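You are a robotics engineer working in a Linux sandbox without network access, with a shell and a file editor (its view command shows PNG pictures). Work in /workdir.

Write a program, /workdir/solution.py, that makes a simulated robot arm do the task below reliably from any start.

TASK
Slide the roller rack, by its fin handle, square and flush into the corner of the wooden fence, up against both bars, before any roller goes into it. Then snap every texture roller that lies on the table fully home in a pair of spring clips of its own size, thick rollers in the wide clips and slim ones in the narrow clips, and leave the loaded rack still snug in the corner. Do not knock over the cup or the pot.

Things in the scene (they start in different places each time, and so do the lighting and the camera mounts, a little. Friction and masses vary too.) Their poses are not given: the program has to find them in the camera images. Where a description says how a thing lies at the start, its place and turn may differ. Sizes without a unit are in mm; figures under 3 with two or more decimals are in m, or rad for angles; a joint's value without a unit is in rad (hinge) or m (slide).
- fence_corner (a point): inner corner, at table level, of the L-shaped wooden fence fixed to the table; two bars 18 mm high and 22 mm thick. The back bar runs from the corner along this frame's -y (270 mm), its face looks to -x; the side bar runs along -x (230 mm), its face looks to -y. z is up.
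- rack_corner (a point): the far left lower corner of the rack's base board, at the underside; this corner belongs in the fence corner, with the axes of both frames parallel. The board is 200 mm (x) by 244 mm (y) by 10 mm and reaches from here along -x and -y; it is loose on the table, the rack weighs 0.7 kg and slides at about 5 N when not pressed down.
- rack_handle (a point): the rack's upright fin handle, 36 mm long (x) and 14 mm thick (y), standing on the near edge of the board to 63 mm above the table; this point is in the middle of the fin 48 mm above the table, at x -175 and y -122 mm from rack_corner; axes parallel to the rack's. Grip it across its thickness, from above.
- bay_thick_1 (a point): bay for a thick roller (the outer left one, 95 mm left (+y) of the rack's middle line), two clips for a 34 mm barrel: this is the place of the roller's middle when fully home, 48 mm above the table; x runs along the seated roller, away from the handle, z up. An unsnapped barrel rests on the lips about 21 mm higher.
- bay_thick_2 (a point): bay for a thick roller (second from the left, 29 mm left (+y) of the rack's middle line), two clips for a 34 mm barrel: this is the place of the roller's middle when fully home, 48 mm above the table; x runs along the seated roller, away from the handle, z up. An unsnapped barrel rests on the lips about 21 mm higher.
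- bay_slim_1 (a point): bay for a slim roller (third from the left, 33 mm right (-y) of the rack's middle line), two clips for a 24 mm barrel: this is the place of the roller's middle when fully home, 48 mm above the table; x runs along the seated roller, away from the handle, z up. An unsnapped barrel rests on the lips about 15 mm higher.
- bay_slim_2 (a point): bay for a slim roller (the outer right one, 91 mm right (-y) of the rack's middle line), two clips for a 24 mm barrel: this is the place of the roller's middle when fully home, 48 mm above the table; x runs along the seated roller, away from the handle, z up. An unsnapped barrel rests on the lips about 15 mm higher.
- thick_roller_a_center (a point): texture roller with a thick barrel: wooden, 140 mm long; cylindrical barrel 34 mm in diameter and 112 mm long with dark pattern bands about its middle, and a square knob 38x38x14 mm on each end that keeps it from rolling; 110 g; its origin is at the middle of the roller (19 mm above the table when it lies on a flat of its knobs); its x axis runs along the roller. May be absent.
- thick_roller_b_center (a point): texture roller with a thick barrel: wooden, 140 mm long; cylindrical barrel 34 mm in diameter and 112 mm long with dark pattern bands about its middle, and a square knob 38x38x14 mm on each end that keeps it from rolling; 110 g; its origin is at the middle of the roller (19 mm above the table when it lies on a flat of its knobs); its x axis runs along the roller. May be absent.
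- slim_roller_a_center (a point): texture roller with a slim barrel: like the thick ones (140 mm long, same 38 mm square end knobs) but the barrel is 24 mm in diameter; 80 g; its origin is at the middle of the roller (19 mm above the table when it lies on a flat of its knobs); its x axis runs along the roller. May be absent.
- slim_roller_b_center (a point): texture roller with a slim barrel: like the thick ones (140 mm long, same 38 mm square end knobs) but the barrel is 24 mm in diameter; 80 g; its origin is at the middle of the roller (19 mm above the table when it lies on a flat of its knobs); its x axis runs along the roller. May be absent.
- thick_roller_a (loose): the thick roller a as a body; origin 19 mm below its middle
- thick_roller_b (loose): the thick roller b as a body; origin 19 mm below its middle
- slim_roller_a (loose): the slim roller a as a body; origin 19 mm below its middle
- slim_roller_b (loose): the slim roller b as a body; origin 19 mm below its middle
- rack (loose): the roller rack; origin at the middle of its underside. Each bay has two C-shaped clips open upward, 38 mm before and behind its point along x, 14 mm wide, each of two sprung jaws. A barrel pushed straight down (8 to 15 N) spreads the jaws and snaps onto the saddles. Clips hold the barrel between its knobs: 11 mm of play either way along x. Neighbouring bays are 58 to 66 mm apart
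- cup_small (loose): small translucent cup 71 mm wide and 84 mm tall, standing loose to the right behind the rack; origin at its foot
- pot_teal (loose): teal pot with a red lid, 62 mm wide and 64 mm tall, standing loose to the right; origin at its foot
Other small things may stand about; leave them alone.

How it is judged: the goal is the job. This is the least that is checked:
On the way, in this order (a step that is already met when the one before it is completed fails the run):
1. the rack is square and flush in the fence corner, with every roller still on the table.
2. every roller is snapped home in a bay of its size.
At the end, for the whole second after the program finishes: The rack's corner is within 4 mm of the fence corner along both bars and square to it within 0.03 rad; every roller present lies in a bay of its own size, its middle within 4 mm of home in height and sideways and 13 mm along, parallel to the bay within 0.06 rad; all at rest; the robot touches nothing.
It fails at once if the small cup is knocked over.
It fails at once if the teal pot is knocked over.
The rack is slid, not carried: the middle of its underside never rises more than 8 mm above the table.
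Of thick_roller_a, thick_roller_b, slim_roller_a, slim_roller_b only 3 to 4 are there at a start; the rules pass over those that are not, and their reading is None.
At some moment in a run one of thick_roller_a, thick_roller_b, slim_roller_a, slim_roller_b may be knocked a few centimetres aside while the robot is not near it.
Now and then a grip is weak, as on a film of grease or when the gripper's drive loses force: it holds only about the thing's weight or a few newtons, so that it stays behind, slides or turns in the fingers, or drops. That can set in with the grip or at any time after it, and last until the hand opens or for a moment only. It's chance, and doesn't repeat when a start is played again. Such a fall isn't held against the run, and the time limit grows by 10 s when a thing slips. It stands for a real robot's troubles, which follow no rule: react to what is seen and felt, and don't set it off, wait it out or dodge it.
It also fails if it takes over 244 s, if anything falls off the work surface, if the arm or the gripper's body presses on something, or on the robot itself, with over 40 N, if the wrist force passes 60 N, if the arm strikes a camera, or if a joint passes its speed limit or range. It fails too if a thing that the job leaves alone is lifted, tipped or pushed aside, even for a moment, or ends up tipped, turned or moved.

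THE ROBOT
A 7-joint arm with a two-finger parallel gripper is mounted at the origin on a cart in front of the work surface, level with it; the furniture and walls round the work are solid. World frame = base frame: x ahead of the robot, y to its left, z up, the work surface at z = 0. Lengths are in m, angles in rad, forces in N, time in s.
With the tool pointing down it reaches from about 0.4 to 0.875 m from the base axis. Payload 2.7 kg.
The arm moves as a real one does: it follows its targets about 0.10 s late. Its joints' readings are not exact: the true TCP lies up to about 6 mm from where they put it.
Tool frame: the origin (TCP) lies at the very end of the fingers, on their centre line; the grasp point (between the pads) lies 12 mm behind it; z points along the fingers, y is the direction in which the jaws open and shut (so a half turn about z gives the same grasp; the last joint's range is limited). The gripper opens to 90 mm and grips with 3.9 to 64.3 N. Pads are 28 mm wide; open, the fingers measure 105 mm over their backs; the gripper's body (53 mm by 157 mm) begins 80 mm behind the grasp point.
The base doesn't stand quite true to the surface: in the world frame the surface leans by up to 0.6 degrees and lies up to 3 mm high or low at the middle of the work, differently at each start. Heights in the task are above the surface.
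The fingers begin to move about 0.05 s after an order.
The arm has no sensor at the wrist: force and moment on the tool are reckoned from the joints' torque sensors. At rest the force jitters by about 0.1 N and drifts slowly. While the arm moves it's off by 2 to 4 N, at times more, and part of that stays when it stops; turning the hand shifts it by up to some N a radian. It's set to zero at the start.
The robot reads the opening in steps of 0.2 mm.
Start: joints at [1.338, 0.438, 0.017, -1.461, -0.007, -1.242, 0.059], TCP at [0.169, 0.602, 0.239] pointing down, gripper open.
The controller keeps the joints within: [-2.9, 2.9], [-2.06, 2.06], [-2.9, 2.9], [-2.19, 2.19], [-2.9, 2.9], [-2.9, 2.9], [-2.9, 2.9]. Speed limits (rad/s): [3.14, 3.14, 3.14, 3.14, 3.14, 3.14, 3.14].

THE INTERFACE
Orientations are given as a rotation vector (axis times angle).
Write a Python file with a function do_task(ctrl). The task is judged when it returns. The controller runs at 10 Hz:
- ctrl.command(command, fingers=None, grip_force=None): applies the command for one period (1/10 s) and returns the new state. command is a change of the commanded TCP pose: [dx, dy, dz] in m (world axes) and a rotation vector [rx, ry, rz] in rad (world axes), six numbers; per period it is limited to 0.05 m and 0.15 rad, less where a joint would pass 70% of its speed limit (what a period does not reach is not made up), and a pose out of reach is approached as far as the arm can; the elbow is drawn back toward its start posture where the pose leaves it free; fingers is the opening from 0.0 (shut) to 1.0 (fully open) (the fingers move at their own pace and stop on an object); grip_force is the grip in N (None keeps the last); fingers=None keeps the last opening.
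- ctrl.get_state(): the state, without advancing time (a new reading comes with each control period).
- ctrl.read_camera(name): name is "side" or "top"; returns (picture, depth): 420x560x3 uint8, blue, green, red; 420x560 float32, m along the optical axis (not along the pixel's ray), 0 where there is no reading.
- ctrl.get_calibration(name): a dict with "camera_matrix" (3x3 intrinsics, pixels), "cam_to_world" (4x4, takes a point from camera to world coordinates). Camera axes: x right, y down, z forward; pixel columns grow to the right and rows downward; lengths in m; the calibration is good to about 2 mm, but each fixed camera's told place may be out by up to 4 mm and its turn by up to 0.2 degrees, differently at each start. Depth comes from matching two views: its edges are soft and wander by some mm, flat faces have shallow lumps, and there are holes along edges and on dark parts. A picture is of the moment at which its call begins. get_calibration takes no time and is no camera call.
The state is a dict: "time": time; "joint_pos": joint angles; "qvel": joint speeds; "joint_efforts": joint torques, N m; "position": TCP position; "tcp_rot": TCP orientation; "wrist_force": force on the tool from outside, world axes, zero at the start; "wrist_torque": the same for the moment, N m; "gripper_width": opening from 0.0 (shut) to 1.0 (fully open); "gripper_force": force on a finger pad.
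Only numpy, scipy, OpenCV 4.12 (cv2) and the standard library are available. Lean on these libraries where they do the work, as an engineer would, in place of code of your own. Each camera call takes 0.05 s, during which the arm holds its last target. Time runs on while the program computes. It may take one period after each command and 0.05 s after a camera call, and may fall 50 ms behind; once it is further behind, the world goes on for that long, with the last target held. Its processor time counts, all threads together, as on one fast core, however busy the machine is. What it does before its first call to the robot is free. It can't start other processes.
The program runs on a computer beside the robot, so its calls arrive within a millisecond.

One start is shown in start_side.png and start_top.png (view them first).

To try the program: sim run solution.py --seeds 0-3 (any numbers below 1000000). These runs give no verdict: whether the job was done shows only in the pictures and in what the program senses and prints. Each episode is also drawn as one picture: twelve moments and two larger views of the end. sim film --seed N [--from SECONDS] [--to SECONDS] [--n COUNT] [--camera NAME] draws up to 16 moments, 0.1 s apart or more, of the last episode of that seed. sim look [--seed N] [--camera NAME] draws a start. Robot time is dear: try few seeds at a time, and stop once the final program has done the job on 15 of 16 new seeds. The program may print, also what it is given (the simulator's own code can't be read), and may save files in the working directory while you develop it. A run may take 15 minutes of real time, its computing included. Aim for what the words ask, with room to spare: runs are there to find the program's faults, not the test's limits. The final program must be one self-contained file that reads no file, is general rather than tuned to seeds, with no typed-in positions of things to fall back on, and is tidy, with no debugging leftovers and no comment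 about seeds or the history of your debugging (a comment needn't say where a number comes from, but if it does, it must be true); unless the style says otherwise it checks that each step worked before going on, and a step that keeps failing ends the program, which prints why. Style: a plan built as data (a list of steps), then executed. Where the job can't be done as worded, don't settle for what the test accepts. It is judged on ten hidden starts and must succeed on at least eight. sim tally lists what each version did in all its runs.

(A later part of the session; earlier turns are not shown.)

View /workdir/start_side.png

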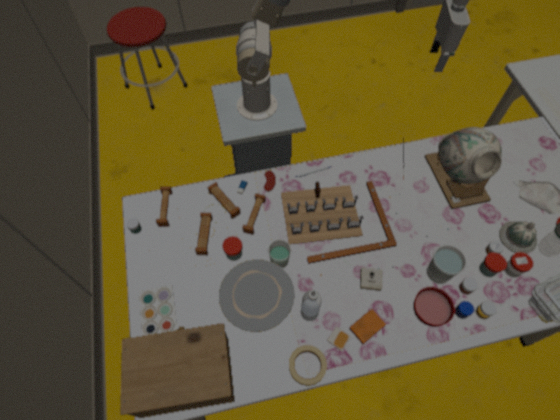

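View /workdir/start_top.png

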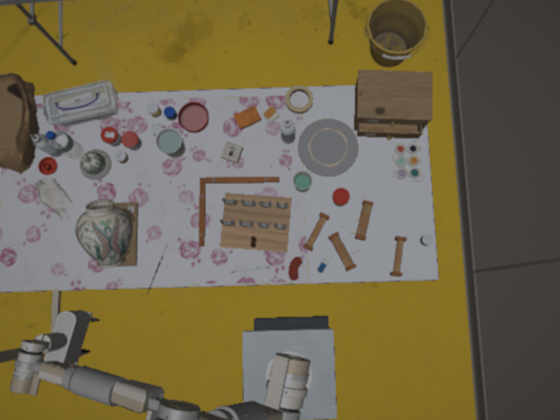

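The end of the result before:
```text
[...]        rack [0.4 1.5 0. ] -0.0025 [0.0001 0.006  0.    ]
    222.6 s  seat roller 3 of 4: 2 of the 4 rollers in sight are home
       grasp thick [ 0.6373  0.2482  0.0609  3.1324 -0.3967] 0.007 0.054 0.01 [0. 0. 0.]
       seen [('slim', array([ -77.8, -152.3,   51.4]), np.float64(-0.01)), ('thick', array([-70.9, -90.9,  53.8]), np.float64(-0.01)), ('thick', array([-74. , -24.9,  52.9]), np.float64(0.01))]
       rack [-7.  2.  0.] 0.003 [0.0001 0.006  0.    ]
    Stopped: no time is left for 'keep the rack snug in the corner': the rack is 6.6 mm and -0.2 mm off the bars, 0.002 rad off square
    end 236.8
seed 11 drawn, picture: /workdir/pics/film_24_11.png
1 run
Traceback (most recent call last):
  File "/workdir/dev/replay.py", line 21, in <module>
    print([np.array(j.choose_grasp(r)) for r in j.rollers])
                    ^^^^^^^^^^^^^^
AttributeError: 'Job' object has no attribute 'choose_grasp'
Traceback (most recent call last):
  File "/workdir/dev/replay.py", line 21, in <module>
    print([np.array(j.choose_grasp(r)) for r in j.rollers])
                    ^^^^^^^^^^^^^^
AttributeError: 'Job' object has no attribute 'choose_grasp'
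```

```bash
cd /workdir && wc -l solution.py && sed -n 1,480p solution.py
```

```bash
cd /workdir && sed -n 481,1100p solution.py
```

```bash
cd /workdir && sim tally; cat dev/tap.py; cat dev/faults.py
```

```text
1016 solution.py
"""Slide the roller rack into the fence corner, then snap every roller into it.

The job is a list of steps (build_plan). Each step has a check and an action; the
executor acts and looks again until the check holds or the tries are used up.

Things are found by a template search on a plan view of the table and then located by
fitting a painted solid model to both camera pictures. Every contact is ended by touch.

A pose is (x, y, z, yaw, pitch), z being the height above the table. Units: m, rad, N, s.
"""
import itertools
from dataclasses import dataclass
from functools import partial
from typing import Callable

import cv2
import numpy as np
from scipy.optimize import least_squares
from scipy.spatial import cKDTree
from scipy.spatial.transform import Rotation

cv2.setNumThreads(1)

# The rack, in the frame of its corner, and the rollers.
BOARD = (0.200, 0.244, 0.010)
HANDLE = np.array([-0.175, -0.122, 0.048])
BAY_X, HOME_Z = -0.075, 0.048
BAYS = (("thick", -0.027), ("thick", -0.093), ("slim", -0.155), ("slim", -0.213))
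RADIUS = {"thick": 0.017, "slim": 0.012}
KNOB = 0.019                    # half the side of an end knob
HALF_LENGTH = 0.070

# The robot.
PERIOD = 0.1
STROKE = 0.090
PAD_DEPTH = 0.012               # from the fingertips back to the grasp point
PAD_HALF_WIDTH = 0.014
FINGER_THICKNESS = 0.0075
BODY_HALF = (0.0265, 0.0785)
BODY_START = 0.092              # from the fingertips back to the gripper's body
PARK = ((0.30, 0.33, 0.26), 0.5)    # TCP position and yaw, out of both cameras' way
HOVER_Z = 0.17                  # fingertips, when travelling empty
CARRY_Z = 0.12                  # axis of a roller being carried
TOUCH_SPEED = 0.018
HANDLE_GRIP, ROLLER_GRIP = 40.0, 30.0
TOUCH_FORCE, SEAT_FORCE, BUMP_FORCE = 6.0, 22.0, 18.0
LAST_START = 225.0              # no action is begun later than this

# Plan view of the part of the table in front of the robot.
CELL = 0.003
GRID = np.stack(np.meshgrid(np.arange(0.27, 0.87, CELL), np.arange(-0.63, 0.45, CELL),
                            indexing="ij"), -1)
IN_REACH = np.linalg.norm(GRID, axis=-1) < 0.86


class Trouble(Exception):
    """An action cannot go on; the message says why."""


class Slip(Trouble):
    """The grip has gone weak or is empty."""


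# ---------------------------------------------------------------------------- geometry

def wrap(angle, period=2 * np.pi):
    return (angle + period / 2) % period - period / 2


def flat(x, y, yaw, z=0.0):
    return np.array([x, y, z, yaw, 0.0])


def axes(pose):
    c, s, cp, sp = np.cos(pose[3]), np.sin(pose[3]), np.cos(pose[4]), np.sin(pose[4])
    return np.array([[c * cp, -s, c * sp], [s * cp, c, s * sp], [-sp, 0.0, cp]])


def to_world(points, pose):
    return np.asarray(points) @ axes(pose).T + pose[:3]


def to_local(points, pose):
    return (np.asarray(points) - pose[:3]) @ axes(pose)


def box(xs, ys, zs):
    return np.array(list(itertools.product(xs, ys, zs)), float)


def span(middle, half):
    return middle - half, middle + half


# A shape is a list of (paint, corners of a convex solid), drawn in order.

def posed(shape, pose):
    return [(paint, to_world(points, pose)) for paint, points in shape]


def fence_shape():
    bars = (((0, 0.022), (-0.270, 0.022)), ((-0.230, 0.022), (0, 0.022)))
    return ([("bar side", box(*bar, (0, 0.018))) for bar in bars]
            + [("bar top", box(*bar, (0.018,))) for bar in bars])


def board_shape():
    outline = ((-BOARD[0], 0), (-BOARD[1], 0))
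    return [("board side", box(*outline, (0, BOARD[2]))), ("board top", box(*outline, BOARD[2:]))]


def fittings_shape():
    """The clips and the handle."""
    parts = []
    for (size, y), dx in itertools.product(BAYS, (-0.038, 0.038)):
        r, xs, waist = RADIUS[size], span(BAY_X + dx, 0.007), HOME_Z + 0.011
        parts.append(("clip", box(xs, span(y, r), (BOARD[2], HOME_Z - r))))
        parts.append(("saddle", box(xs, span(y, r), (HOME_Z - r,))))
        for side in (-1, 1):
            parts.append(("clip", box(xs, span(y + side * (r + 0.0025), 0.0015), (0.021, waist))))
            parts.append(("lip", np.vstack([
                box(xs, span(y + side * r, 0.0035), (waist,)),
                box(xs, span(y + side * (r + 0.007), 0.0015), (HOME_Z + r + 0.005,))])))
    fin = box(span(HANDLE[0], 0.018), span(HANDLE[1], 0.007), (BOARD[2], 0.063))
    return parts + [("handle", fin)]


def roller_shape(radius, shaded=False):
    def barrel(angles):
        return np.array([(x, radius * np.sin(a), radius * np.cos(a)) for x in (-0.056, 0.056) for a in angles])

    ends, across = (span(-0.063, 0.007), span(0.063, 0.007)), span(0, KNOB)
    return ([("knob side", box(end, across, across)) for end in ends]
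            + [("barrel", barrel(np.arange(16) * np.pi / 8))]
            + ([("lit side", barrel(np.linspace(-0.8, 0.8, 5)))] if shaded else [])
            + [("knob top", box(end, across, (KNOB,))) for end in ends])


def hand_shape(opening):
    half_x, half_y = BODY_HALF
    fingers = box(span(0, PAD_HALF_WIDTH), span(0, opening / 2 + FINGER_THICKNESS), (0, BODY_START))
    return [("hand", fingers), ("hand", box(span(0, half_x), span(0, half_y), (BODY_START, 0.2)))]


FENCE, FITTINGS = fence_shape(), fittings_shape()
RACK = board_shape() + FITTINGS


def sample_points(parts):
    """Points that fill the solids' outlines, at the height of their tops."""
    cells = [GRID[footprint([part])] for part in parts]
    return np.vstack([np.c_[xy, np.full(len(xy), part[1][:, 2].max())]
                      for xy, part in zip(cells, parts)])


@dataclass
class Roller:
    size: str
    pose: np.ndarray
    on_table: bool      # flat on the table, clear of the rack and the fence

    @property
    def parts(self):
        return posed(roller_shape(RADIUS[self.size]), self.pose)


# -------------------------------------------------------------------------- perception

def grow(mask, cells):
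    return cv2.dilate(mask.astype(np.uint8), np.ones((2 * cells + 1,) * 2, np.uint8)) > 0


def fill(polygons, size):
    mask = np.zeros(size, np.uint8)
    for corners in polygons:
        cv2.fillConvexPoly(mask, cv2.convexHull(np.round(corners * 16).astype(np.int32)), 1, shift=4)
    return mask > 0


def footprint(parts):
    return fill([(points[:, :2] - GRID[0, 0])[:, ::-1] / CELL for _, points in parts], GRID.shape[:2])


class Camera:
    """A fixed camera, and what it has learnt of the table."""

    def __init__(self, ctrl, name):
        self.ctrl, self.name = ctrl, name
        calibration = ctrl.get_calibration(name)
        self.matrix = np.array(calibration["camera_matrix"])
        to_world_frame = np.array(calibration["cam_to_world"])
        self.turn, self.origin = to_world_frame[:3, :3], to_world_frame[:3, 3]
        picture, depth = self.read(4)
        v, u = np.indices(depth.shape)
        self.rays = np.dstack([u, v, np.ones_like(u)]) @ (self.turn @ np.linalg.inv(self.matrix)).T
        self.table_z, self.white = self.learn_table(picture, depth)
        self.bare_tone = self.bare_height = self.rack_zone = None

    def read(self, frames):
        """The mean of some frames; the depth is NaN where most of them have none."""
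        pictures, depths = zip(*(self.ctrl.read_camera(self.name) for _ in range(frames)))
        count = np.count_nonzero(depths, axis=0)
        depth = np.where(2 * count > frames, np.sum(depths, 0) / np.maximum(count, 1), np.nan)
        return np.mean(pictures, 0, dtype=np.float32), depth

    def learn_table(self, picture, depth):
        """The z at which each pixel's depth puts the bare table, and the table's colour."""
        points = self.origin + self.rays * depth[..., None]
        near = (((points[..., :2] > GRID[0, 0]) & (points[..., :2] < GRID[-1, -1])).all(-1)
                & (abs(points[..., 2]) < 0.05))
        basis = np.dstack([self.on_level(0.0)[..., :2], np.ones_like(depth)])
        terms, z = basis[near], points[near][:, 2]
        plane = np.array([0, 0, np.median(z)])
        for tolerance in (0.015, 0.010, 0.007, 0.006):
            table = abs(terms @ plane - z) < tolerance
            plane = np.linalg.lstsq(terms[table], z[table], rcond=None)[0]
        return basis @ plane, np.median(picture[near][table], 0)

    def on_level(self, z):
        """Where each pixel's ray meets the height z."""
        return self.origin + self.rays * ((z - self.origin[2]) / self.rays[..., 2])[..., None]

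    def project(self, points):
        pixels = (points - self.origin) @ self.turn @ self.matrix.T
        return pixels[..., :2] / pixels[..., 2:]

    def look_up(self, image, points):
        u, v = np.clip(self.project(points).round().astype(int), 0, np.array(image.shape[::-1]) - 1).T
        return image[v, u]

    def silhouette(self, parts, margin):
        return grow(fill([self.project(points) for _, points in parts], self.rays.shape[:2]), margin)

    def plan_view(self, image, z):
        pixels = self.project(np.dstack([GRID, np.full(GRID.shape[:2], z)])).astype(np.float32)
        return cv2.remap(image.astype(np.float32), pixels, None, cv2.INTER_LINEAR)


class View:
    """What one camera sees now."""

    def __init__(self, camera, frames=4):
        self.camera = camera
        picture, depth = camera.read(frames)
        self.height = np.nan_to_num(camera.origin[2] + camera.rays[..., 2] * depth - camera.table_z)
        blue, green, red = cv2.split(picture / camera.white)
        # Yellowness, darkness and pinkness; the first two are blind to the cloth's pink print.
        self.tone = np.dstack([0.45 * red + 0.55 * green - blue,
                               0.4 - 0.6 * red + 0.2 * green,
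                               0.5 * (1 - green)])
        floor = grow((self.height < -0.04) | (self.tone[..., 0] > 0.5), 2)
        self.usable = ~(floor | grow(self.height > CARRY_Z + 0.045, 3))
        self.wood = np.clip(self.tone[..., 0] / 0.2, 0, 1) * (self.usable & ~grow((red > 2.0 * green) & (red > 0.5), 1))

    def hide(self, parts):
        self.usable &= ~self.camera.silhouette(parts, 3)

    def keep_as_bare(self, fixtures):
        """Remember the empty rack, and the table with the rollers painted out."""
        camera = self.camera
        camera.rack_zone = camera.silhouette(fixtures, 2)
        loose = grow((self.wood > 0.4) & (self.height < 0.06) & ~camera.rack_zone, 3) & ~camera.rack_zone
        levels = np.clip(self.tone * 200 + 64, 0, 255).round().astype(np.uint8)
        painted = (cv2.inpaint(levels, loose.astype(np.uint8), 2, cv2.INPAINT_NS) - 64.0) / 200
        camera.bare_tone = np.where(loose[..., None], painted, self.tone)
        camera.bare_height = self.height

    def loose_wood(self):
        """Wood that is not part of the bare scene; on the rack it must also stand higher."""
        camera = self.camera
        changed = np.clip(np.linalg.norm(self.tone - camera.bare_tone, axis=-1) / 0.04 - 0.5, 0, 1)
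        risen = np.clip((self.height - camera.bare_height) / 0.008, 0, 1)
        return self.wood * changed * np.where(camera.rack_zone, risen, 1)


def search(plan, shape, yaws, rim):
    """The score and pose with which the shape's footprint best stands out in a plan view."""
    corners = np.vstack([points for _, points in shape])
    middle = (corners.min(0) + corners.max(0)) / 2
    half = int(np.linalg.norm((corners - middle)[:, :2], axis=1).max() / CELL) + rim + 1
    found = []
    for yaw in yaws:
        shift = -to_world(middle, flat(0, 0, yaw))[:2]
        inside = fill([points[:, 1::-1] / CELL + half for _, points in posed(shape, flat(*shift, yaw))],
                      (2 * half + 1,) * 2)
        around = grow(inside, rim) & ~inside
        kernel = (inside / inside.sum() - around / around.sum()).astype(np.float32)
        score = cv2.filter2D(plan, -1, kernel, borderType=cv2.BORDER_CONSTANT)
        best = np.unravel_index(score.argmax(), score.shape)
        found.append((score[best], flat(*(GRID[best] + shift), yaw)))
    return max(found, key=lambda item: item[0])


def render(camera, parts, corner, size):
    """The share of each pixel of a window that each paint covers, blurred like the picture."""
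    layers = {paint: np.zeros(size[::-1], np.float32) for paint, _ in parts}
    for paint, points in parts:
        hull = cv2.convexHull((camera.project(points) - corner).astype(np.float32))[:, 0]
        low = np.maximum(hull.min(0) - 2, 0).astype(int)
        high = np.minimum(hull.max(0) + 3, size).astype(int)
        if len(hull) < 3 or (high <= low).any():
            continue
        edge = np.roll(hull, -1, 0) - hull
        edge /= np.linalg.norm(edge, axis=1, keepdims=True) + 1e-9
        u = np.arange(low[0], high[0], dtype=np.float32) - hull[:, 0, None, None]
        v = np.arange(low[1], high[1], dtype=np.float32)[:, None] - hull[:, 1, None, None]
        depth_inside = (edge[:, 0, None, None] * v - edge[:, 1, None, None] * u).min(0)
        cover, window = np.clip(depth_inside + 0.5, 0, 1), np.s_[low[1]:high[1], low[0]:high[0]]
        for layer in layers.values():
            layer[window] *= 1 - cover
        layers[paint][window] += cover
    return np.dstack([cv2.GaussianBlur(layer, (7, 7), 0.85) for layer in layers.values()])


def fit(views, model, starts, unit, on_bare=False):
    """The parameters with which model(parameters) looks most like the pictures.

    The paints' colours are free. The backdrop is the remembered bare scene or else plain.
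    Also returns the share of the pictures' contrast with the backdrop that is explained.
    """
    starts, windows = np.array(starts, float), []
    for view in views:
        region = view.camera.silhouette([part for start in starts for part in model(start)], 4)
        region &= view.usable
        if region.sum() > 50:
            x, y, width, height = cv2.boundingRect(region.astype(np.uint8))
            seen = view.tone[region] if on_bare else view.tone[region][:, :2]
            behind = view.camera.bare_tone[region] if on_bare else np.zeros_like(seen)
            windows.append((view.camera, (x, y), (width, height),
                            region[y:y + height, x:x + width], seen, behind))
    if not windows:
        return starts[0], 0.0

    def misfit(parameters):
        parts, errors = model(parameters), []
        for camera, corner, size, region, seen, behind in windows:
            cover = render(camera, parts, corner, size)[region].astype(float)
            rest = 1 - cover.sum(1, keepdims=True)
            terms, wanted = np.hstack([cover, rest]), seen - rest * behind
            colours = np.linalg.solve(terms.T @ terms + 1e-3 * np.eye(terms.shape[1]), terms.T @ wanted)
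            errors.append((terms @ colours - wanted).ravel())
        return np.concatenate(errors)

    start = min(starts, key=lambda parameters: np.abs(misfit(parameters)).sum())

    def residual(steps):
        return misfit(start + steps * unit)

    def jacobian(steps):
        here = residual(steps)
        return np.stack([(residual(steps + nudge) - here) / 0.3 for nudge in 0.3 * np.eye(len(steps))], 1)

    result = least_squares(residual, np.zeros(len(start)), jacobian, loss="soft_l1", f_scale=0.03,
                           max_nfev=20, xtol=1e-2, ftol=3e-4)
    contrast = sum(np.square(seen - behind).sum() for *_, seen, behind in windows)
    return start + result.x * unit, 1 - np.square(result.fun).sum() / contrast


def fit_flat(views, model, guess):
    """Locate a thing that stands flat on the table; model(pose) gives its parts."""
    found, _ = fit(views, lambda p: model(flat(*p)), [guess[[0, 1, 3]]], (0.001, 0.001, 0.005))
    return flat(*found)


def fit_and_align(views, model, guess):
    """Locate a thing in each picture, and shift the cameras so that they agree about it."""
    opinions = [fit_flat([view], model, guess) for view in views]
    pose, middle = np.mean(opinions, 0), (BAY_X, HANDLE[1], 0)
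    for view, opinion in zip(views, opinions):
        view.camera.origin += to_world(middle, pose) - to_world(middle, opinion)
    return pose


def plan_wood(views):
    return np.mean([view.camera.plan_view(view.wood * (view.height < 0.1), 0.014) for view in views], 0)


def find_fence(views):
    wood, yaws = plan_wood(views), np.arange(-0.9, 0.9, 0.03)
    _, rack = search(wood, board_shape(), yaws[::2], 4)
    wood[grow(footprint(posed(board_shape(), rack)), 1)] = 0
    score, guess = search(wood, FENCE, yaws, 4)
    if score < 0.4:
        raise Trouble("the fence is not to be seen")
    return fit_and_align(views, partial(posed, FENCE), guess)


def find_rack(views, fence, locate):
    bars, wood = posed(FENCE, fence), plan_wood(views)
    wood[footprint(bars)] = 0
    score, guess = search(wood, board_shape(), fence[3] + np.arange(-0.72, 0.73, 0.04), 4)
    if score < 0.4:
        raise Trouble("the rack is not to be seen")
    return locate(views, lambda pose: posed(board_shape(), pose) + bars + posed(FITTINGS, pose), guess)


def fit_roller(views, guess, fixtures):
    """The roller near a guessed pose, or None if what lies there is no roller."""
    unit = (0.001, 0.001, 0.001, 0.015, 0.015)
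    starts = [np.r_[guess + (0, 0, dz, 0, pitch), 0.0135]
              for dz, pitch in ((0, 0), (-0.008, 0), (0.008, 0), (0, -0.25), (0, 0.25))]
    found, explained = fit(views, lambda p: posed(roller_shape(p[5]), p[:5]), starts, (*unit, 0.001), True)
    print("   cand", guess, found, round(explained, 2))
    pose, radius = found[:5], found[5]
    if explained < 0.5 or not 0.008 < radius < 0.020 or pose[2] < 0.003:
        return None
    # It must be wood from knob to knob, and stand off the table.
    spine = to_world([(x, 0, radius) for x in np.linspace(-0.06, 0.06, 7)], pose)
    wood = np.max([view.camera.look_up(view.wood, spine) for view in views], 0)
    height = np.mean([view.camera.look_up(view.height, spine) for view in views])
    print("   spine", wood.min().round(2), height.round(4))
    if wood.min() < 0.4 or height < 0.013:
        return None
    size = "thick" if radius > 0.013 else "slim"
    shape = roller_shape(RADIUS[size], shaded=True)
    if pose[2] < 0.042 and abs(pose[4]) < 0.2 and not (footprint(posed(shape, pose)) & footprint(fixtures)).any():
        return Roller(size, flat(*pose[[0, 1, 3]], KNOB), True)
    return Roller(size, fit(views, partial(posed, shape), [pose], unit, True)[0], False)


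def find_rollers(views, fixtures, levels):
    """The rollers whose axes lie near one of the given heights."""
    woods, rollers = [view.loose_wood() for view in views], []
    template, yaws = roller_shape(0.0145), np.linspace(0, np.pi, 20, endpoint=False)

    def best_at(z):
        plan = np.mean([view.camera.plan_view(wood * (view.height > z - 0.045), z)
                        for view, wood in zip(views, woods)], 0) * IN_REACH
        if np.count_nonzero(plan > 0.6) < 100:
            return 0.0, None
        score, pose = search(plan, template, yaws, 3)
        return score, pose + (0, 0, z, 0, 0)

    for _ in range(len(BAYS) + 2):
        score, guess = max(map(best_at, levels), key=lambda item: item[0])
        if score < 0.42:
            break
        roller = fit_roller(views, guess, fixtures)
        if roller:
            rollers.append(roller)
        for view, wood in zip(views, woods):
            wood[view.camera.silhouette(roller.parts if roller else posed(template, guess), 2)] = 0
    return rollers


def find_clutter(views, known):
    """Points on everything that is neither bare table nor one of the known parts."""
    filled = [cv2.morphologyEx(((view.height > 0.02) | (np.abs(view.tone[..., :2]).max(-1) > 0.12)).astype(np.uint8),
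                               cv2.MORPH_OPEN, np.ones((3, 3))) > 0 for view in views]
    points = np.vstack([view.camera.on_level(np.maximum(view.height, 0.01))
                        [mask & view.usable & ~view.camera.silhouette(known, 3)]
                        for view, mask in zip(views, filled)])
    points = points[((points[:, :2] > GRID[0, 0]) & (points[:, :2] < GRID[-1, -1])).all(1)]
    # Soft depth edges leave points in thin air, where the other camera sees bare table.
    for view, mask in zip(views, filled):
        points = points[view.camera.look_up(mask, points)]
    return points


# ------------------------------------------------------------------------------ motion

def pointing_down(yaw):
    return Rotation.from_euler("xz", (np.pi, yaw))


class Arm:
    """Moves the tool, always pointing down, and keeps track of the commanded pose."""

    def __init__(self, ctrl):
        self.ctrl = ctrl
        self.state = ctrl.get_state()
        self.grip = None            # the force and width of a grip that is being watched
        self.adopt_pose()

    @property
    def position(self):
        return np.array(self.state["position"])

    @property
    def force(self):
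```

```text
        return np.array(self.state["wrist_force"])

    @property
    def opening(self):
        return self.state["gripper_width"] * STROKE

    def adopt_pose(self):
        self.target, self.rotation = self.position, Rotation.from_rotvec(self.state["tcp_rot"])
        self.yaw = self.rotation.as_euler("xyz")[2]

    def step(self, target=None, yaw=None, opening=None, grip=None):
        target = self.target if target is None else np.array(target, float)
        self.yaw = self.yaw if yaw is None else yaw
        rotation = pointing_down(self.yaw)
        change = np.r_[target - self.target, (rotation * self.rotation.inv()).as_rotvec()]
        self.state = self.ctrl.command(change, fingers=None if opening is None else opening / STROKE,
                                       grip_force=grip)
        self.target, self.rotation = target, rotation
        if self.grip:
            force, width = self.grip
            if self.state["gripper_force"] < 0.4 * force or not 0.008 < self.opening < width + 0.002:
                self.grip = None
                raise Slip("the grip gave way")

    def wait(self, periods):
        for _ in range(periods):
            self.step()

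    def move(self, goal, yaw=None, speed=0.25, arc=False):
        """Move through free space, straight or on an arc about the base; stop on a bump."""
        start, goal, start_yaw = self.target, np.array(goal, float), self.yaw
        limit = max(BUMP_FORCE, np.linalg.norm(self.force) + 8.0)
        turn = 0.0 if yaw is None else yaw - start_yaw
        periods = int(1.5 * max(np.linalg.norm(goal - start) / speed, abs(turn) / 0.9) / PERIOD) + 2
        reaches, bearings = zip(*((np.hypot(*p[:2]), np.arctan2(p[1], p[0])) for p in (start, goal)))
        for share in (1 - np.cos(np.linspace(0, np.pi, periods + 1)[1:])) / 2:
            point = start + share * (goal - start)
            if arc:
                reach, bearing = np.interp(share, (0, 1), reaches), np.interp(share, (0, 1), bearings)
                point[:2] = reach * np.cos(bearing), reach * np.sin(bearing)
            self.step(point, start_yaw + share * turn)
            if np.linalg.norm(self.force) > limit:
                self.step(self.position + (0, 0, 0.005))
                raise Trouble("the hand bumped into something")

    def settle(self):
        """Wait for the arm to arrive, and make up any part of a command that it dropped."""
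        goal, yaw = self.target, self.yaw
        for _ in range(3):
            for _ in range(5):
                self.wait(2)
                twist = (Rotation.from_rotvec(self.state["tcp_rot"]) * self.rotation.inv()).magnitude()
                if np.linalg.norm(self.position - goal) < 0.002 and twist < 0.01:
                    return
            self.adopt_pose()
            self.move(goal, yaw)
        raise Trouble("the arm cannot reach its goal")

    def feel(self, z, force, rest=None, speed=TOUCH_SPEED):
        """Move up or down to z; True if stopped by a resistance of `force` beyond `rest`."""
        rest, direction = self.force[2] if rest is None else rest, np.sign(z - self.target[2])
        while (gap := abs(z - self.target[2])) > 1e-6:
            self.step(self.target + (0, 0, direction * min(gap, speed * PERIOD)))
            if direction * (rest - self.force[2]) > force:
                return True
        return False

    def ease(self, rise, opening=None):
        """Take the load off at once: on a rigid contact the vertical force keeps growing."""
        self.step((*self.target[:2], max(self.target[2], self.position[2] + rise)), opening=opening)

    def close(self, grip, each_period=None):
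        """Grip, and from then on watch the grip. Returns the width of what is held."""
        self.step(opening=0.0, grip=grip)
        for _ in range(12):
            before = self.opening
            (each_period or self.step)()
            if self.state["gripper_force"] > 1.0 and abs(self.opening - before) < 0.0005:
                break
        self.grip = grip, self.opening
        return self.opening

    def release(self):
        """Open a little and lift the hand straight off."""
        self.grip = None
        self.ease(0.003, min(self.opening + 0.016, STROKE))
        self.wait(3)
        self.move((*self.target[:2], max(self.target[2], HOVER_Z)))


class Slider:
    """Drags what the hand holds over the table, keeping a light downward force on it."""

    def __init__(self, arm):
        self.arm, self.level, self.rest = arm, arm.target[2], arm.force[2]

    def step(self, point=None, yaw=None):
        arm = self.arm
        give = np.clip(0.0002 * (arm.force[2] - self.rest - 5.0), -0.002, 0.003)
        z = (arm.target[2] + self.level + give) / 2
        arm.step((*(arm.target if point is None else point)[:2], z), yaw)

    def glide(self, goal, yaw):
        start, start_yaw = self.arm.target, self.arm.yaw
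        periods = int(max(np.linalg.norm((goal - start)[:2]) / 0.03, abs(yaw - start_yaw) / 0.12) / PERIOD) + 1
        for share in np.linspace(0, 1, periods + 1)[1:]:
            self.step(start + share * (goal - start), start_yaw + share * (yaw - start_yaw))
            if np.linalg.norm((self.arm.target - self.arm.position)[:2]) > 0.018:
                raise Trouble("the rack is stuck")

    def lean(self, lead, travel):
        """Keep the target `lead` ahead of the tool, which is a spring sideways, until it stalls."""
        arm, start, still = self.arm, self.arm.position, 0
        for _ in range(100):
            before = arm.position
            pull = (before + lead - arm.target)[:2]
            length = np.linalg.norm(pull)
            self.step(arm.target[:2] + pull * min(1, 0.002 / (length + 1e-9)))
            stalled = length < 0.001 and np.linalg.norm((arm.position - before)[:2]) < 0.0002
            still = still + 1 if stalled else 0
            if still == 2:
                return
            if np.linalg.norm((arm.position - start)[:2]) > travel:
                break
        raise Trouble("the hand moved on without feeling the fence")


# ----------------------------------------------------------------------------- the job

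def distance_to_rectangle(points, half_x, half_y):
    """In plan, from a rectangle about the origin; negative inside it."""
    beyond = np.abs(points[:, :2]) - (half_x, half_y)
    return np.linalg.norm(np.maximum(beyond, 0), axis=1) + np.minimum(beyond.max(1), 0)


@dataclass
class Grasp:
    roller: Roller
    point: np.ndarray   # between the pads
    opening: float
    room: float         # how far the hand may be off before a finger meets something
    slow_below: float   # the height of the tallest thing near the fingers
    way_out: np.ndarray  # a first move, away from what the roller lies against

    @property
    def shift(self):
        """From the roller's middle along its axis."""
        return to_local(self.point, self.roller.pose)[0]

    @property
    def fits_bay(self):
        return abs(self.shift) < 0.011


class Job:
    """What is known of the scene, the checks on it and the actions that change it."""

    def __init__(self, ctrl):
        self.arm = Arm(ctrl)
        self.cameras = [Camera(ctrl, name) for name in ("top", "side")]
        self.fence = find_fence([View(camera) for camera in self.cameras])
        self.flush = None           # the rack's pose, as seen after it was felt against both bars
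        self.just_pushed = False
        self.offset = np.zeros(3)   # robot's minus cameras' coordinates, felt at the side bar
        self.table_z = 0.0          # the table's height for the robot, as last felt
        self.rack_is_empty = True
        self.free_force = self.axis_above_tip = self.droop = 0.0    # of the present grip
        self.pressed = set()        # bays in which a roller was felt to bottom
        self.first_clutter = np.empty((0, 3))
        self.look()
        self.first_clutter = self.clutter
        self.start_places = [roller.pose for roller in self.rollers]

    def look(self):
        self.views = [View(camera) for camera in self.cameras]
        if self.rack_is_empty:
            self.rack = find_rack(self.views, self.fence, fit_and_align)
            for view in self.views:
                view.keep_as_bare(self.fixtures)
        levels = [0.022] if self.rack_is_empty else [0.022, 0.05, 0.075, 0.1]
        self.rollers = find_rollers(self.views, self.fixtures, levels)
        roller_parts = [part for roller in self.rollers for part in roller.parts]
        self.clutter = np.vstack([self.first_clutter, find_clutter(self.views, self.fixtures + roller_parts)])
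        if not self.rack_is_empty:
            for view in self.views:
                view.hide(roller_parts)
            self.rack = find_rack(self.views, self.fence, fit_flat)
            print("   seen", [(r.size, (to_local(r.pose[:3], self.fence) * 1000).round(1), round(r.pose[4], 2)) for r in self.rollers if not r.on_table])
        if self.just_pushed and self.rack_gap(self.fence) is None:
            self.flush = self.rack
        self.just_pushed = False
        print("   rack", (to_local(self.rack[:3], self.fence) * 1000).round(1), round(self.rack[3] - self.fence[3], 4), self.offset)

    def withdraw(self):
        """Let go, park the arm and look at the scene afresh."""
        if self.arm.target[2] < HOVER_Z:
            self.arm.release()
        self.arm.move(*PARK, speed=0.4, arc=True)
        self.arm.wait(2)
        self.look()

    @property
    def fixtures(self):
        return posed(FENCE, self.fence) + posed(RACK, self.rack)

    def for_robot(self, point, z):
        """The TCP position over a point that the cameras gave, z above the table."""
        return np.array([*(point[:2] + self.offset[:2]), z + self.table_z])

    def bay_pose(self, bay):
        return flat(*to_world((BAY_X, bay[1], 0), self.fence)[:2], self.fence[3], HOME_Z)

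    def bay_of(self, roller):
        """The bay of its own size in or on whose clips a roller lies, if any."""
        for bay in BAYS:
            along, across, above = to_local(roller.pose[:3], self.bay_pose(bay))
            if (bay[0] == roller.size and abs(along) < 0.04 and abs(across) < 0.008 and above > -0.01
                    and abs(wrap(roller.pose[3] - self.fence[3], np.pi)) < 0.15):
                return bay
        return None

    def is_home(self, roller):
        """Felt to be on the saddles, and seen to be level and well below the lips."""
        return (self.bay_of(roller) in self.pressed and roller.pose[2] < HOME_Z + 0.8 * RADIUS[roller.size]
                and abs(roller.pose[4]) < 0.1)

    # Checks: each returns what is wrong, or None.

    def rack_gap(self, corner):
        gap_x, gap_y, _ = -to_local(self.rack[:3], corner)
        twist = wrap(self.rack[3] - corner[3])
        if max(gap_x, gap_y) < 0.0018 and abs(twist) < 0.012:
            return None
        return f"the rack is {gap_x * 1000:.1f} mm and {gap_y * 1000:.1f} mm off the bars, {twist:.3f} rad off square"

    def rack_fault(self):
        if self.flush is None:
            return self.rack_gap(self.fence) or "the rack has not been felt against the bars"
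        return self.rack_gap(self.flush)

    def too_few_home(self, wanted):
        home = sum(map(self.is_home, self.rollers))
        return f"{home} of the {len(self.rollers)} rollers in sight are home" if home < wanted else None

    def load_fault(self):
        return self.too_few_home(max(len(self.rollers), len(self.start_places)))

    # Actions.

    def slide_rack(self):
        """Grip the handle, square the rack, and push it to the side bar and then the back bar."""
        arm, (forward, left, _) = self.arm, axes(self.fence).T
        # A loaded rack leaves room only at the near end of the handle.
        handle = to_world(HANDLE - (0 if self.rack_is_empty else 0.009, 0, 0), self.rack)
        arm.step(opening=0.044 if self.rack_is_empty else 0.034)
        arm.move(self.for_robot(handle, HOVER_Z - 0.03), self.rack[3], arc=True)
        arm.move(self.for_robot(handle, 0.080))
        arm.settle()
        if arm.feel(self.table_z + HANDLE[2] - PAD_DEPTH - 0.002, TOUCH_FORCE):
            raise Trouble("the fingers landed on something at the handle")
        arm.wait(2)
        slider = Slider(arm)
        if abs(arm.close(HANDLE_GRIP, slider.step) - 0.014) > 0.003:
            raise Trouble("the fingers missed the handle")
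        gap_x, gap_y, _ = HANDLE - to_local(to_world(HANDLE, self.rack), self.fence)
        slider.glide(arm.target + left * max(gap_y - 0.012, 0), self.fence[3])
        slider.lean(0.010 * left, 0.030)
        slider.lean(0.013 * forward + 0.003 * left, gap_x + 0.014)
        slider.lean(0.006 * forward + 0.009 * left, 0.008)
        slider.lean(0.002 * forward + 0.002 * left, 0.008)
        self.offset = left * (to_local(arm.position, self.fence)[1] - HANDLE[1])
        self.just_pushed = True

    def seat_roller(self):
        """Bring one more roller home; one that lies loose on the rack comes first."""
        self.rack_is_empty = False
        grasps = [grasp for roller in self.rollers if not self.is_home(roller) for grasp in self.grasps(roller)]
        if not grasps:
            raise Trouble("no loose roller is in sight that the fingers have room for")
        grasp = max(grasps, key=lambda g: (
            0 if g.roller.on_table else g.roller.pose[2], g.room > 0.006, g.room > 0.006 and g.fits_bay,
            g.room > 0.006 and g.roller.size == "thick", g.room - 0.1 * abs(g.shift) + 0.01 * g.opening))
        print("   grasp", grasp.roller.size, grasp.roller.pose, round(grasp.shift, 3), round(grasp.opening, 3), round(grasp.room, 4), grasp.way_out)
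        size = self.take(grasp)
        if bay := self.bay_of(grasp.roller):
            self.centre_in_bay(grasp.roller, bay)
        else:
            try:
                bay = self.carry_to_bay(grasp, size)
            except Slip:
                self.lower_slipping_roller()
                raise
        self.press_home(bay)

    def others(self, roller):
        return [part for other in self.rollers if other is not roller for part in other.parts]

    def grasps(self, roller):
        """The grasps, on the barrel or on a knob, that keep the hand off the clutter."""
        radius, top = RADIUS[roller.size], roller.pose[2] + KNOB
        if bay := self.bay_of(roller):
            # Halfway between the roller's middle and the bay's, so that it can be centred.
            point = to_world((to_local(self.bay_pose(bay)[:3], roller.pose)[0] / 2, 0, 0), roller.pose)
            yield Grasp(roller, point, 2 * (radius + 0.010), 0.010, top, np.zeros(3))
            return
        level = flat(*roller.pose[[0, 1, 3]])
        clutter = to_local(self.clutter, level)
        known = to_local(sample_points(self.others(roller) + self.fixtures), level)
        way_out = np.zeros(3)
        crowding = clutter[distance_to_rectangle(clutter, HALF_LENGTH, KNOB) < 0.012]
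        if len(crowding):
            way_out[:2] = np.clip(crowding[:, :2], (-0.056, 0), (0.056, 0)).mean(0) - crowding[:, :2].mean(0)
            way_out /= np.linalg.norm(way_out) + 1e-9
        # With the hand a little to the free side, closing it draws the roller off its neighbour.
        aside = 0.004 * way_out[1]
        holds = [(shift, radius) for shift in (0, -0.008, 0.008, -0.02, 0.02, -0.033, 0.033)]
        holds += [(-0.066, KNOB), (0.066, KNOB)]
        for (shift, half_width), margin in itertools.product(holds, (0.015, 0.011, 0.007)):
            point = to_world((shift, aside, 0), roller.pose)
            tip = 0.0 if roller.on_table else point[2] - PAD_DEPTH - 0.003
            gaps, tallest = [], top
            for points in (clutter, known):
                near = points[points[:, 2] > tip] - to_local(point, level) * (1, 1, 0)
                fingers = distance_to_rectangle(near, PAD_HALF_WIDTH, half_width + margin + FINGER_THICKNESS)
                body = distance_to_rectangle(near[near[:, 2] > tip + BODY_START + 0.008], *BODY_HALF)
                gaps.append(min(fingers.min(initial=1.0), body.min(initial=1.0)))
                tallest = near[fingers < 0.02, 2].max(initial=tallest)
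            if gaps[0] > 0.007:
                room = min(margin - abs(aside), gaps[0] - 0.004, gaps[1])
                yield Grasp(roller, point, 2 * (half_width + margin), room, tallest, axes(level) @ way_out * 0.015)

    def hand_yaw(self, pose):
        """Of the two yaws that lie along a roller, the one that asks least of the wrist."""
        easy = (np.arctan2(pose[1], pose[0]) + self.fence[3]) / 2
        return easy + wrap(pose[3] - easy, np.pi)

    def hand_parts(self):
        tip = self.arm.position - self.for_robot(np.zeros(3), 0.0)
        return posed(hand_shape(self.arm.opening), flat(*tip[:2], self.arm.yaw, tip[2]))

    def take(self, grasp):
        """Close the fingers on a roller; returns the size of barrel that they feel."""
        arm, roller, point = self.arm, grasp.roller, grasp.point
        arm.step(opening=grasp.opening)
        arm.move(self.for_robot(point, HOVER_Z), self.hand_yaw(roller.pose), speed=0.4, arc=True)
        self.confirm_unmoved(roller)
        arm.move(self.for_robot(point, grasp.slow_below + 0.014))
        arm.settle()
        self.free_force = arm.force[2]
        if roller.on_table:
            touched = arm.feel(self.table_z - 0.016, TOUCH_FORCE)
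            level = arm.position[2]
            arm.ease(0.0055)
            if not touched or level > self.table_z + 0.014:
                raise Trouble("the fingers did not come down on the table")
            self.table_z = level
        elif arm.feel(self.table_z + point[2] - PAD_DEPTH - 0.003, TOUCH_FORCE):
            arm.ease(0.004)
            if arm.position[2] > self.table_z + point[2] - 0.003:
                raise Trouble("the fingers landed on something beside the roller")
        arm.wait(4)
        self.axis_above_tip = point[2] + self.table_z - arm.target[2]
        self.droop = point[2] - roller.pose[2] + HALF_LENGTH * abs(np.sin(roller.pose[4]))
        width = arm.close(ROLLER_GRIP)
        size = min(RADIUS, key=lambda name: abs(2 * RADIUS[name] - width))
        if grasp.fits_bay and abs(2 * RADIUS[size] - width) > 0.0025:
            raise Trouble(f"the fingers closed to {width * 1000:.0f} mm, which is no barrel")
        return size

    def confirm_unmoved(self, roller):
        """From above the roller, check that it and its surroundings look as they did."""
        changed = 0
        for before in self.views:
            view = View(before.camera, 2)
            view.hide(self.hand_parts())
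            region = view.camera.silhouette(roller.parts, 3) & view.usable
            changed += np.count_nonzero(np.abs(view.tone - before.tone)[region][:, 0] > 0.12)
        print("   changed", changed)
        if changed > 40:
            raise Trouble("the roller has moved")

    def carry_to_bay(self, grasp, size):
        """Lift the roller and hold it over the middle of a free bay of its size."""
        arm, roller, height = self.arm, grasp.roller, CARRY_Z - self.axis_above_tip + self.droop
        if grasp.way_out.any():
            arm.move(arm.target + grasp.way_out + (0, 0, 0.004), speed=0.04)
        if not roller.on_table and arm.feel(arm.target[2] + 0.025, TOUCH_FORCE + 1.0, self.free_force):
            raise Trouble("the roller is caught in the rack")
        arm.move((*arm.target[:2], self.table_z + height), speed=0.15)
        if not grasp.fits_bay or self.droop > 0.008:
            self.set_down(roller, -grasp.shift * np.cos(arm.yaw - roller.pose[3]))
            raise Trouble("the roller could not be gripped level and by its middle, and was moved to a roomier place")
        taken = [self.bay_of(other) for other in self.rollers if other is not roller]
        bay = next((bay for bay in BAYS if bay[0] == size and bay not in taken), None)
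        if bay is None:
            self.set_down(roller)
            raise Trouble(f"no {size} bay is free")
        home = self.bay_pose(bay)
        self.carry(roller, home)
        arm.settle()
        along = self.inspect_hold(home, size)
        if along is None:
            self.set_down(roller)
            raise Trouble("the roller sat badly in the fingers and was put down")
        arm.move(self.for_robot(to_world((-along, 0, 0), home), height - 0.02))
        arm.settle()
        return bay

    def carry(self, roller, pose, along=0.0):
        """Carry the roller to above a pose, by the way on which a drop would do least harm.

        Its middle is `along` from the grasp point, on the tool's x axis.
        """
        start, goal, yaw = self.arm.target - self.offset, to_world((-along, 0, 0), pose), pose[3]
        others = [part for other in self.rollers if other is not roller and other.on_table for part in other.parts]
        tall = self.clutter[:, 2] > 0.035
        hazards = [(self.clutter[tall], 0.08, 30.0), (self.clutter[~tall], 0.05, 8.0),
                   (sample_points(others + posed(FENCE, self.fence) + posed(FITTINGS[-1:], self.rack)), 0.03, 2.0)]
        vias = GRID[::7, ::7].reshape(-1, 2)
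        lengths = np.stack([np.linalg.norm(vias - end[:2], axis=1) for end in (start, goal)], 1)
        fit_for_use = ((lengths.sum(1) < np.linalg.norm((goal - start)[:2]) + 0.15)
                       & (vias[:, 0] > min(start[0], goal[0], 0.45)))
        vias, lengths = vias[fit_for_use], lengths[fit_for_use]
        share = np.linspace(0, 1, 10)[:, None]
        middles = np.stack([start[:2] + share * (vias[:, None] - start[:2]),
                            vias[:, None] + share * (goal[:2] - vias[:, None])], 1)
        yaws = np.stack([self.arm.yaw + share * (yaw - self.arm.yaw), np.full_like(share, yaw)])
        reach = np.linspace(*span(along, HALF_LENGTH), 5)[:, None] * np.stack([np.cos(yaws), np.sin(yaws)], -1)
        swept = middles[..., None, :] + reach
        risk = np.ones(middles.shape[:-1])
        for points, radius, weight in hazards:
            distance = cKDTree(points[:, :2]).query(swept, distance_upper_bound=radius + KNOB)[0]
            risk += weight * np.clip(1 - (distance.min(-1) - KNOB) / radius, 0, 1) ** 2
        via = vias[np.argmin((risk.mean(-1) * (lengths + 0.02)).sum(1))]
        for point in (via, goal):
            self.arm.move((*(point[:2] + self.offset[:2]), self.arm.target[2]), yaw)

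    def inspect_hold(self, home, size):
        """How far along the bay the held roller's middle is; None if it is askew or far off."""
        views = [View(camera, 2) for camera in self.cameras]
        for view in views:
            view.hide(self.hand_parts())
            for other in filter(self.is_home, self.rollers):
                view.usable &= ~view.camera.silhouette(other.parts, 1) | (view.height > CARRY_Z - 0.03)

        shape = roller_shape(RADIUS[size], shaded=True)

        def model(p):
            return posed(shape, np.r_[to_world((*p[:2], CARRY_Z + self.droop - HOME_Z), home), home[3], p[2]])

        starts = list(itertools.product(np.linspace(-0.03, 0.03, 9), [0], (-0.3, 0, 0.3)))
        found, explained = fit(views, model, starts, (0.001, 0.001, 0.015), on_bare=True)
        print("   hold", found, round(explained, 2))
        return found[0] if explained > 0.35 and abs(found[0]) < 0.013 and abs(found[2]) < 0.25 else None

    def set_down(self, roller, along=0.0):
        """Lay the held roller on the roomiest of the places where rollers lay at first."""
        points = np.vstack([sample_points(self.others(roller) + self.fixtures), self.clutter])
        place = max(self.start_places, key=lambda pose: distance_to_rectangle(
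            to_local(points, pose), HALF_LENGTH + 0.02, KNOB + 0.01).min())
        self.carry(roller, flat(*place[:2], self.hand_yaw(place)), along)
        self.arm.move((*self.arm.target[:2], self.table_z + self.droop + 0.05))
        self.arm.wait(2)
        self.arm.feel(self.table_z, TOUCH_FORCE)

    def lower_slipping_roller(self):
        """Bring a roller in a failing grip straight down, to keep its fall short."""
        arm = self.arm
        arm.wait(2)
        while arm.opening > 0.02 and arm.target[2] > self.table_z + 0.005:
            if arm.feel(arm.target[2] - 0.005, 5.0, speed=0.025):
                break

    def centre_in_bay(self, roller, bay):
        """Shift a gripped roller along the clips on which it lies, until its knobs clear them."""
        home = self.bay_pose(bay)
        along = to_local(roller.pose[:3], home)[0]
        if abs(along) > 0.006:
            Slider(self.arm).glide(self.arm.target - np.clip(along, -0.03, 0.03) * axes(home)[:, 0], self.arm.yaw)
            self.arm.wait(3)

    def press_home(self, bay):
        """Push down through the snap until the barrel is felt on the saddles."""
        floor = self.table_z + HOME_Z - self.axis_above_tip - 0.014
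        self.pressed.discard(bay)
        if not self.arm.feel(floor, SEAT_FORCE):
            raise Trouble("the saddles were not felt")
        self.pressed.add(bay)


# ---------------------------------------------------------------------------- the plan

@dataclass
class Step:
    name: str
    fault: Callable     # returns what is still wrong, or None
    action: Callable
    tries: int


def build_plan(job):
    count = len(job.start_places)
    snug = Step("keep the rack snug in the corner", job.rack_fault, job.slide_rack, 3)
    plan = [Step("slide the rack into the corner", job.rack_fault, job.slide_rack, 4)]
    for number in range(1, count + 1):
        plan += [Step(f"seat roller {number} of {count}", partial(job.too_few_home, number), job.seat_roller, 6),
                 snug]
    return plan + [Step("leave no roller loose", job.load_fault, job.seat_roller, 3), snug]


def run_step(job, step):
    for attempt in itertools.count():
        fault = step.fault()
        if fault is None:
            return
        if attempt == step.tries:
            raise Trouble(f"'{step.name}' failed {attempt} times: {fault}")
        if job.arm.state["time"] > LAST_START:
            raise Trouble(f"no time is left for '{step.name}': {fault}")
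        print(f"{job.arm.state['time']:5.1f} s  {step.name}: {fault}")
        try:
            step.action()
        except Trouble as trouble:
            print(f"{job.arm.state['time']:5.1f} s    {trouble}")
        job.withdraw()


def do_task(ctrl):
    try:
        job = Job(ctrl)
        for step in build_plan(job):
            run_step(job, step)
    except Trouble as trouble:
        print(f"Stopped: {trouble}")
    else:
        print(f"Done: the rack is in the corner and {len(job.rollers)} rollers are home.")
```

```text
version 1, dev/cap.py: 8 runs, on seeds 0-7; peak wrist force 0 N, highest fall 0 mm, largest shift of a thing to be left alone 0 mm
version 2, dev/exp1.py: 1 runs, on seeds 0; peak wrist force 60 N, highest fall 0 mm, largest shift of a thing to be left alone 0 mm
version 3, dev/exp2.py: 1 runs, on seeds 0; peak wrist force 32 N, highest fall 0 mm, largest shift of a thing to be left alone 0 mm
version 4, dev/exp3.py: 3 runs, on seeds 1-3; peak wrist force 61 N, highest fall 51 mm, largest shift of a thing to be left alone 0 mm
version 5, dev/run.py: 2 runs, on seeds 1-2; peak wrist force 36 N, highest fall 47 mm
version 6, dev/run.py: 4 runs, on seeds 3-6; peak wrist force 48 N, highest fall 72 mm, largest shift of a thing to be left alone 0 mm
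version 7, dev/run.py: 2 runs, on seeds 1,5; peak wrist force 30 N, highest fall 0 mm
version 8, dev/fa.py: 1 runs, on seeds 10; peak wrist force 38 N, highest fall 0 mm, largest shift of a thing to be left alone 0 mm
version 9, dev/fb.py: 1 runs, on seeds 11; peak wrist force 36 N, highest fall 39 mm, largest shift of a thing to be left alone 0 mm
version 10, dev/fb.py: 1 runs, on seeds 11; peak wrist force 35 N, highest fall 32 mm, largest shift of a thing to be left alone 0 mm
The program as it stands hasn't run.


# ---- development tap: logs states and saves the frames of each look
import pickle, os, time as _time
_do_task = do_task
np.set_printoptions(precision=4, suppress=True, linewidth=200)
class Tap:
    def __init__(s, c):
        s.c = c; s.log = []; s.sum = c.get_state()['position'].copy(); s.rot = Rotation.from_rotvec(c.get_state()['tcp_rot']); s.frames = []
    def get_state(s): return s.c.get_state()
    def get_calibration(s, n): return s.c.get_calibration(n)
    def read_camera(s, n):
        f = s.c.read_camera(n); s.frames.append((len(s.log), n, f)); return f
    def command(s, cmd, fingers=None, grip_force=None):
        import sys
        f = sys._getframe(1); names = []
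        while f: names.append(f.f_code.co_name); f = f.f_back
        names = [n for n in names if n not in ('step', 'wait', 'do_task')][:2]
        if HOOK: fingers, grip_force = HOOK(s, names, fingers, grip_force)
        st = s.c.command(cmd, fingers=fingers, grip_force=grip_force); s.sum = s.sum + cmd[:3]; s.rot = Rotation.from_rotvec(cmd[3:]) * s.rot
        s.log.append(('/'.join(names[::-1]), s.sum, s.rot.as_rotvec(), st)); return st
HOOK = None
def do_task(ctrl):
    t = Tap(ctrl); key = '%d' % (abs(ctrl.get_calibration('top')['cam_to_world'][0, 3]) * 1e6)
    print('key', key)
    try: _do_task(t)
    finally:
        print('end', round(t.log[-1][3]['time'], 1))
        d = f'/workdir/data/r{key}'; os.makedirs(d, exist_ok=True)
        pickle.dump((t.log, None), open(d + '/log.pkl', 'wb'))
        cal = {n + '_cal': ctrl.get_calibration(n) for n in ('top', 'side')}
        for i in sorted({f[0] for f in t.frames}):
            fr = {n: [(f[2][0], f[2][1].astype('f4')) for f in t.frames if f[0] == i and f[1] == n][:2] for n in ('top', 'side')}
            pickle.dump((fr, t.log[max(i - 1, 0)][3], cal), open(d + f'/f{i:04d}.pkl', 'wb'))

import sys as _sys
def stack():
    f=_sys._getframe(1);n=[]
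    while f: n.append(f.f_code.co_name);f=f.f_back
    return n
class F: count={};weak=False;done=set()
def counted(name):
    orig=getattr(Job,name)
    def w(self,*a,**k):
        F.count[name]=F.count.get(name,0)+1;F.job=self
        return orig(self,*a,**k)
    w.__name__=name;setattr(Job,name,w)
for n in('slide_rack','press_home','carry','seat_roller'): counted(n)
def once(k):
    if k in F.done: return False
    F.done.add(k);print('   ** inject',k);return True
def HOOK(tap,names,fingers,grip):
    st=stack();p=tap.c.get_state()['position']
    if fingers is not None and fingers>0: F.weak=False
    if 'handle' in PLAN and 'glide' in st and 'slide_rack' in st and once('handle'): F.weak=True;grip=3.9
    if 'press_home' in st and F.count['press_home']==PLAN.get('press') and once('press'): F.weak=True;grip=3.9
    for k in('drop','drop2'):
        if k in PLAN and 'carry' in st and F.count['carry']==PLAN[k][0] and to_local(p,F.job.fence)[1]>PLAN[k][1] and once(k): fingers=.7
    return fingers,grip
_cmd=Tap.command
def command(s,*a,**k):
    st=dict(_cmd(s,*a,**k))
    if F.weak: st['gripper_force']=30.
    return st
Tap.command=command
_ins=Job.inspect_hold
def ins(self,*a):
    r=_ins(self,*a)
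    if r is not None and F.count.get('press_home',0)+1==PLAN.get('knob',(0,))[0] and once('knob'): return r+PLAN['knob'][1]
    return r
Job.inspect_hold=ins
_rf=Job.rack_fault
def rf(self):
    if sum(map(self.is_home,self.rollers))==PLAN.get('snug') and once('snug'): return 'pretend the rack has moved'
    return _rf(self)
Job.rack_fault=rf
LAST_START=235
```

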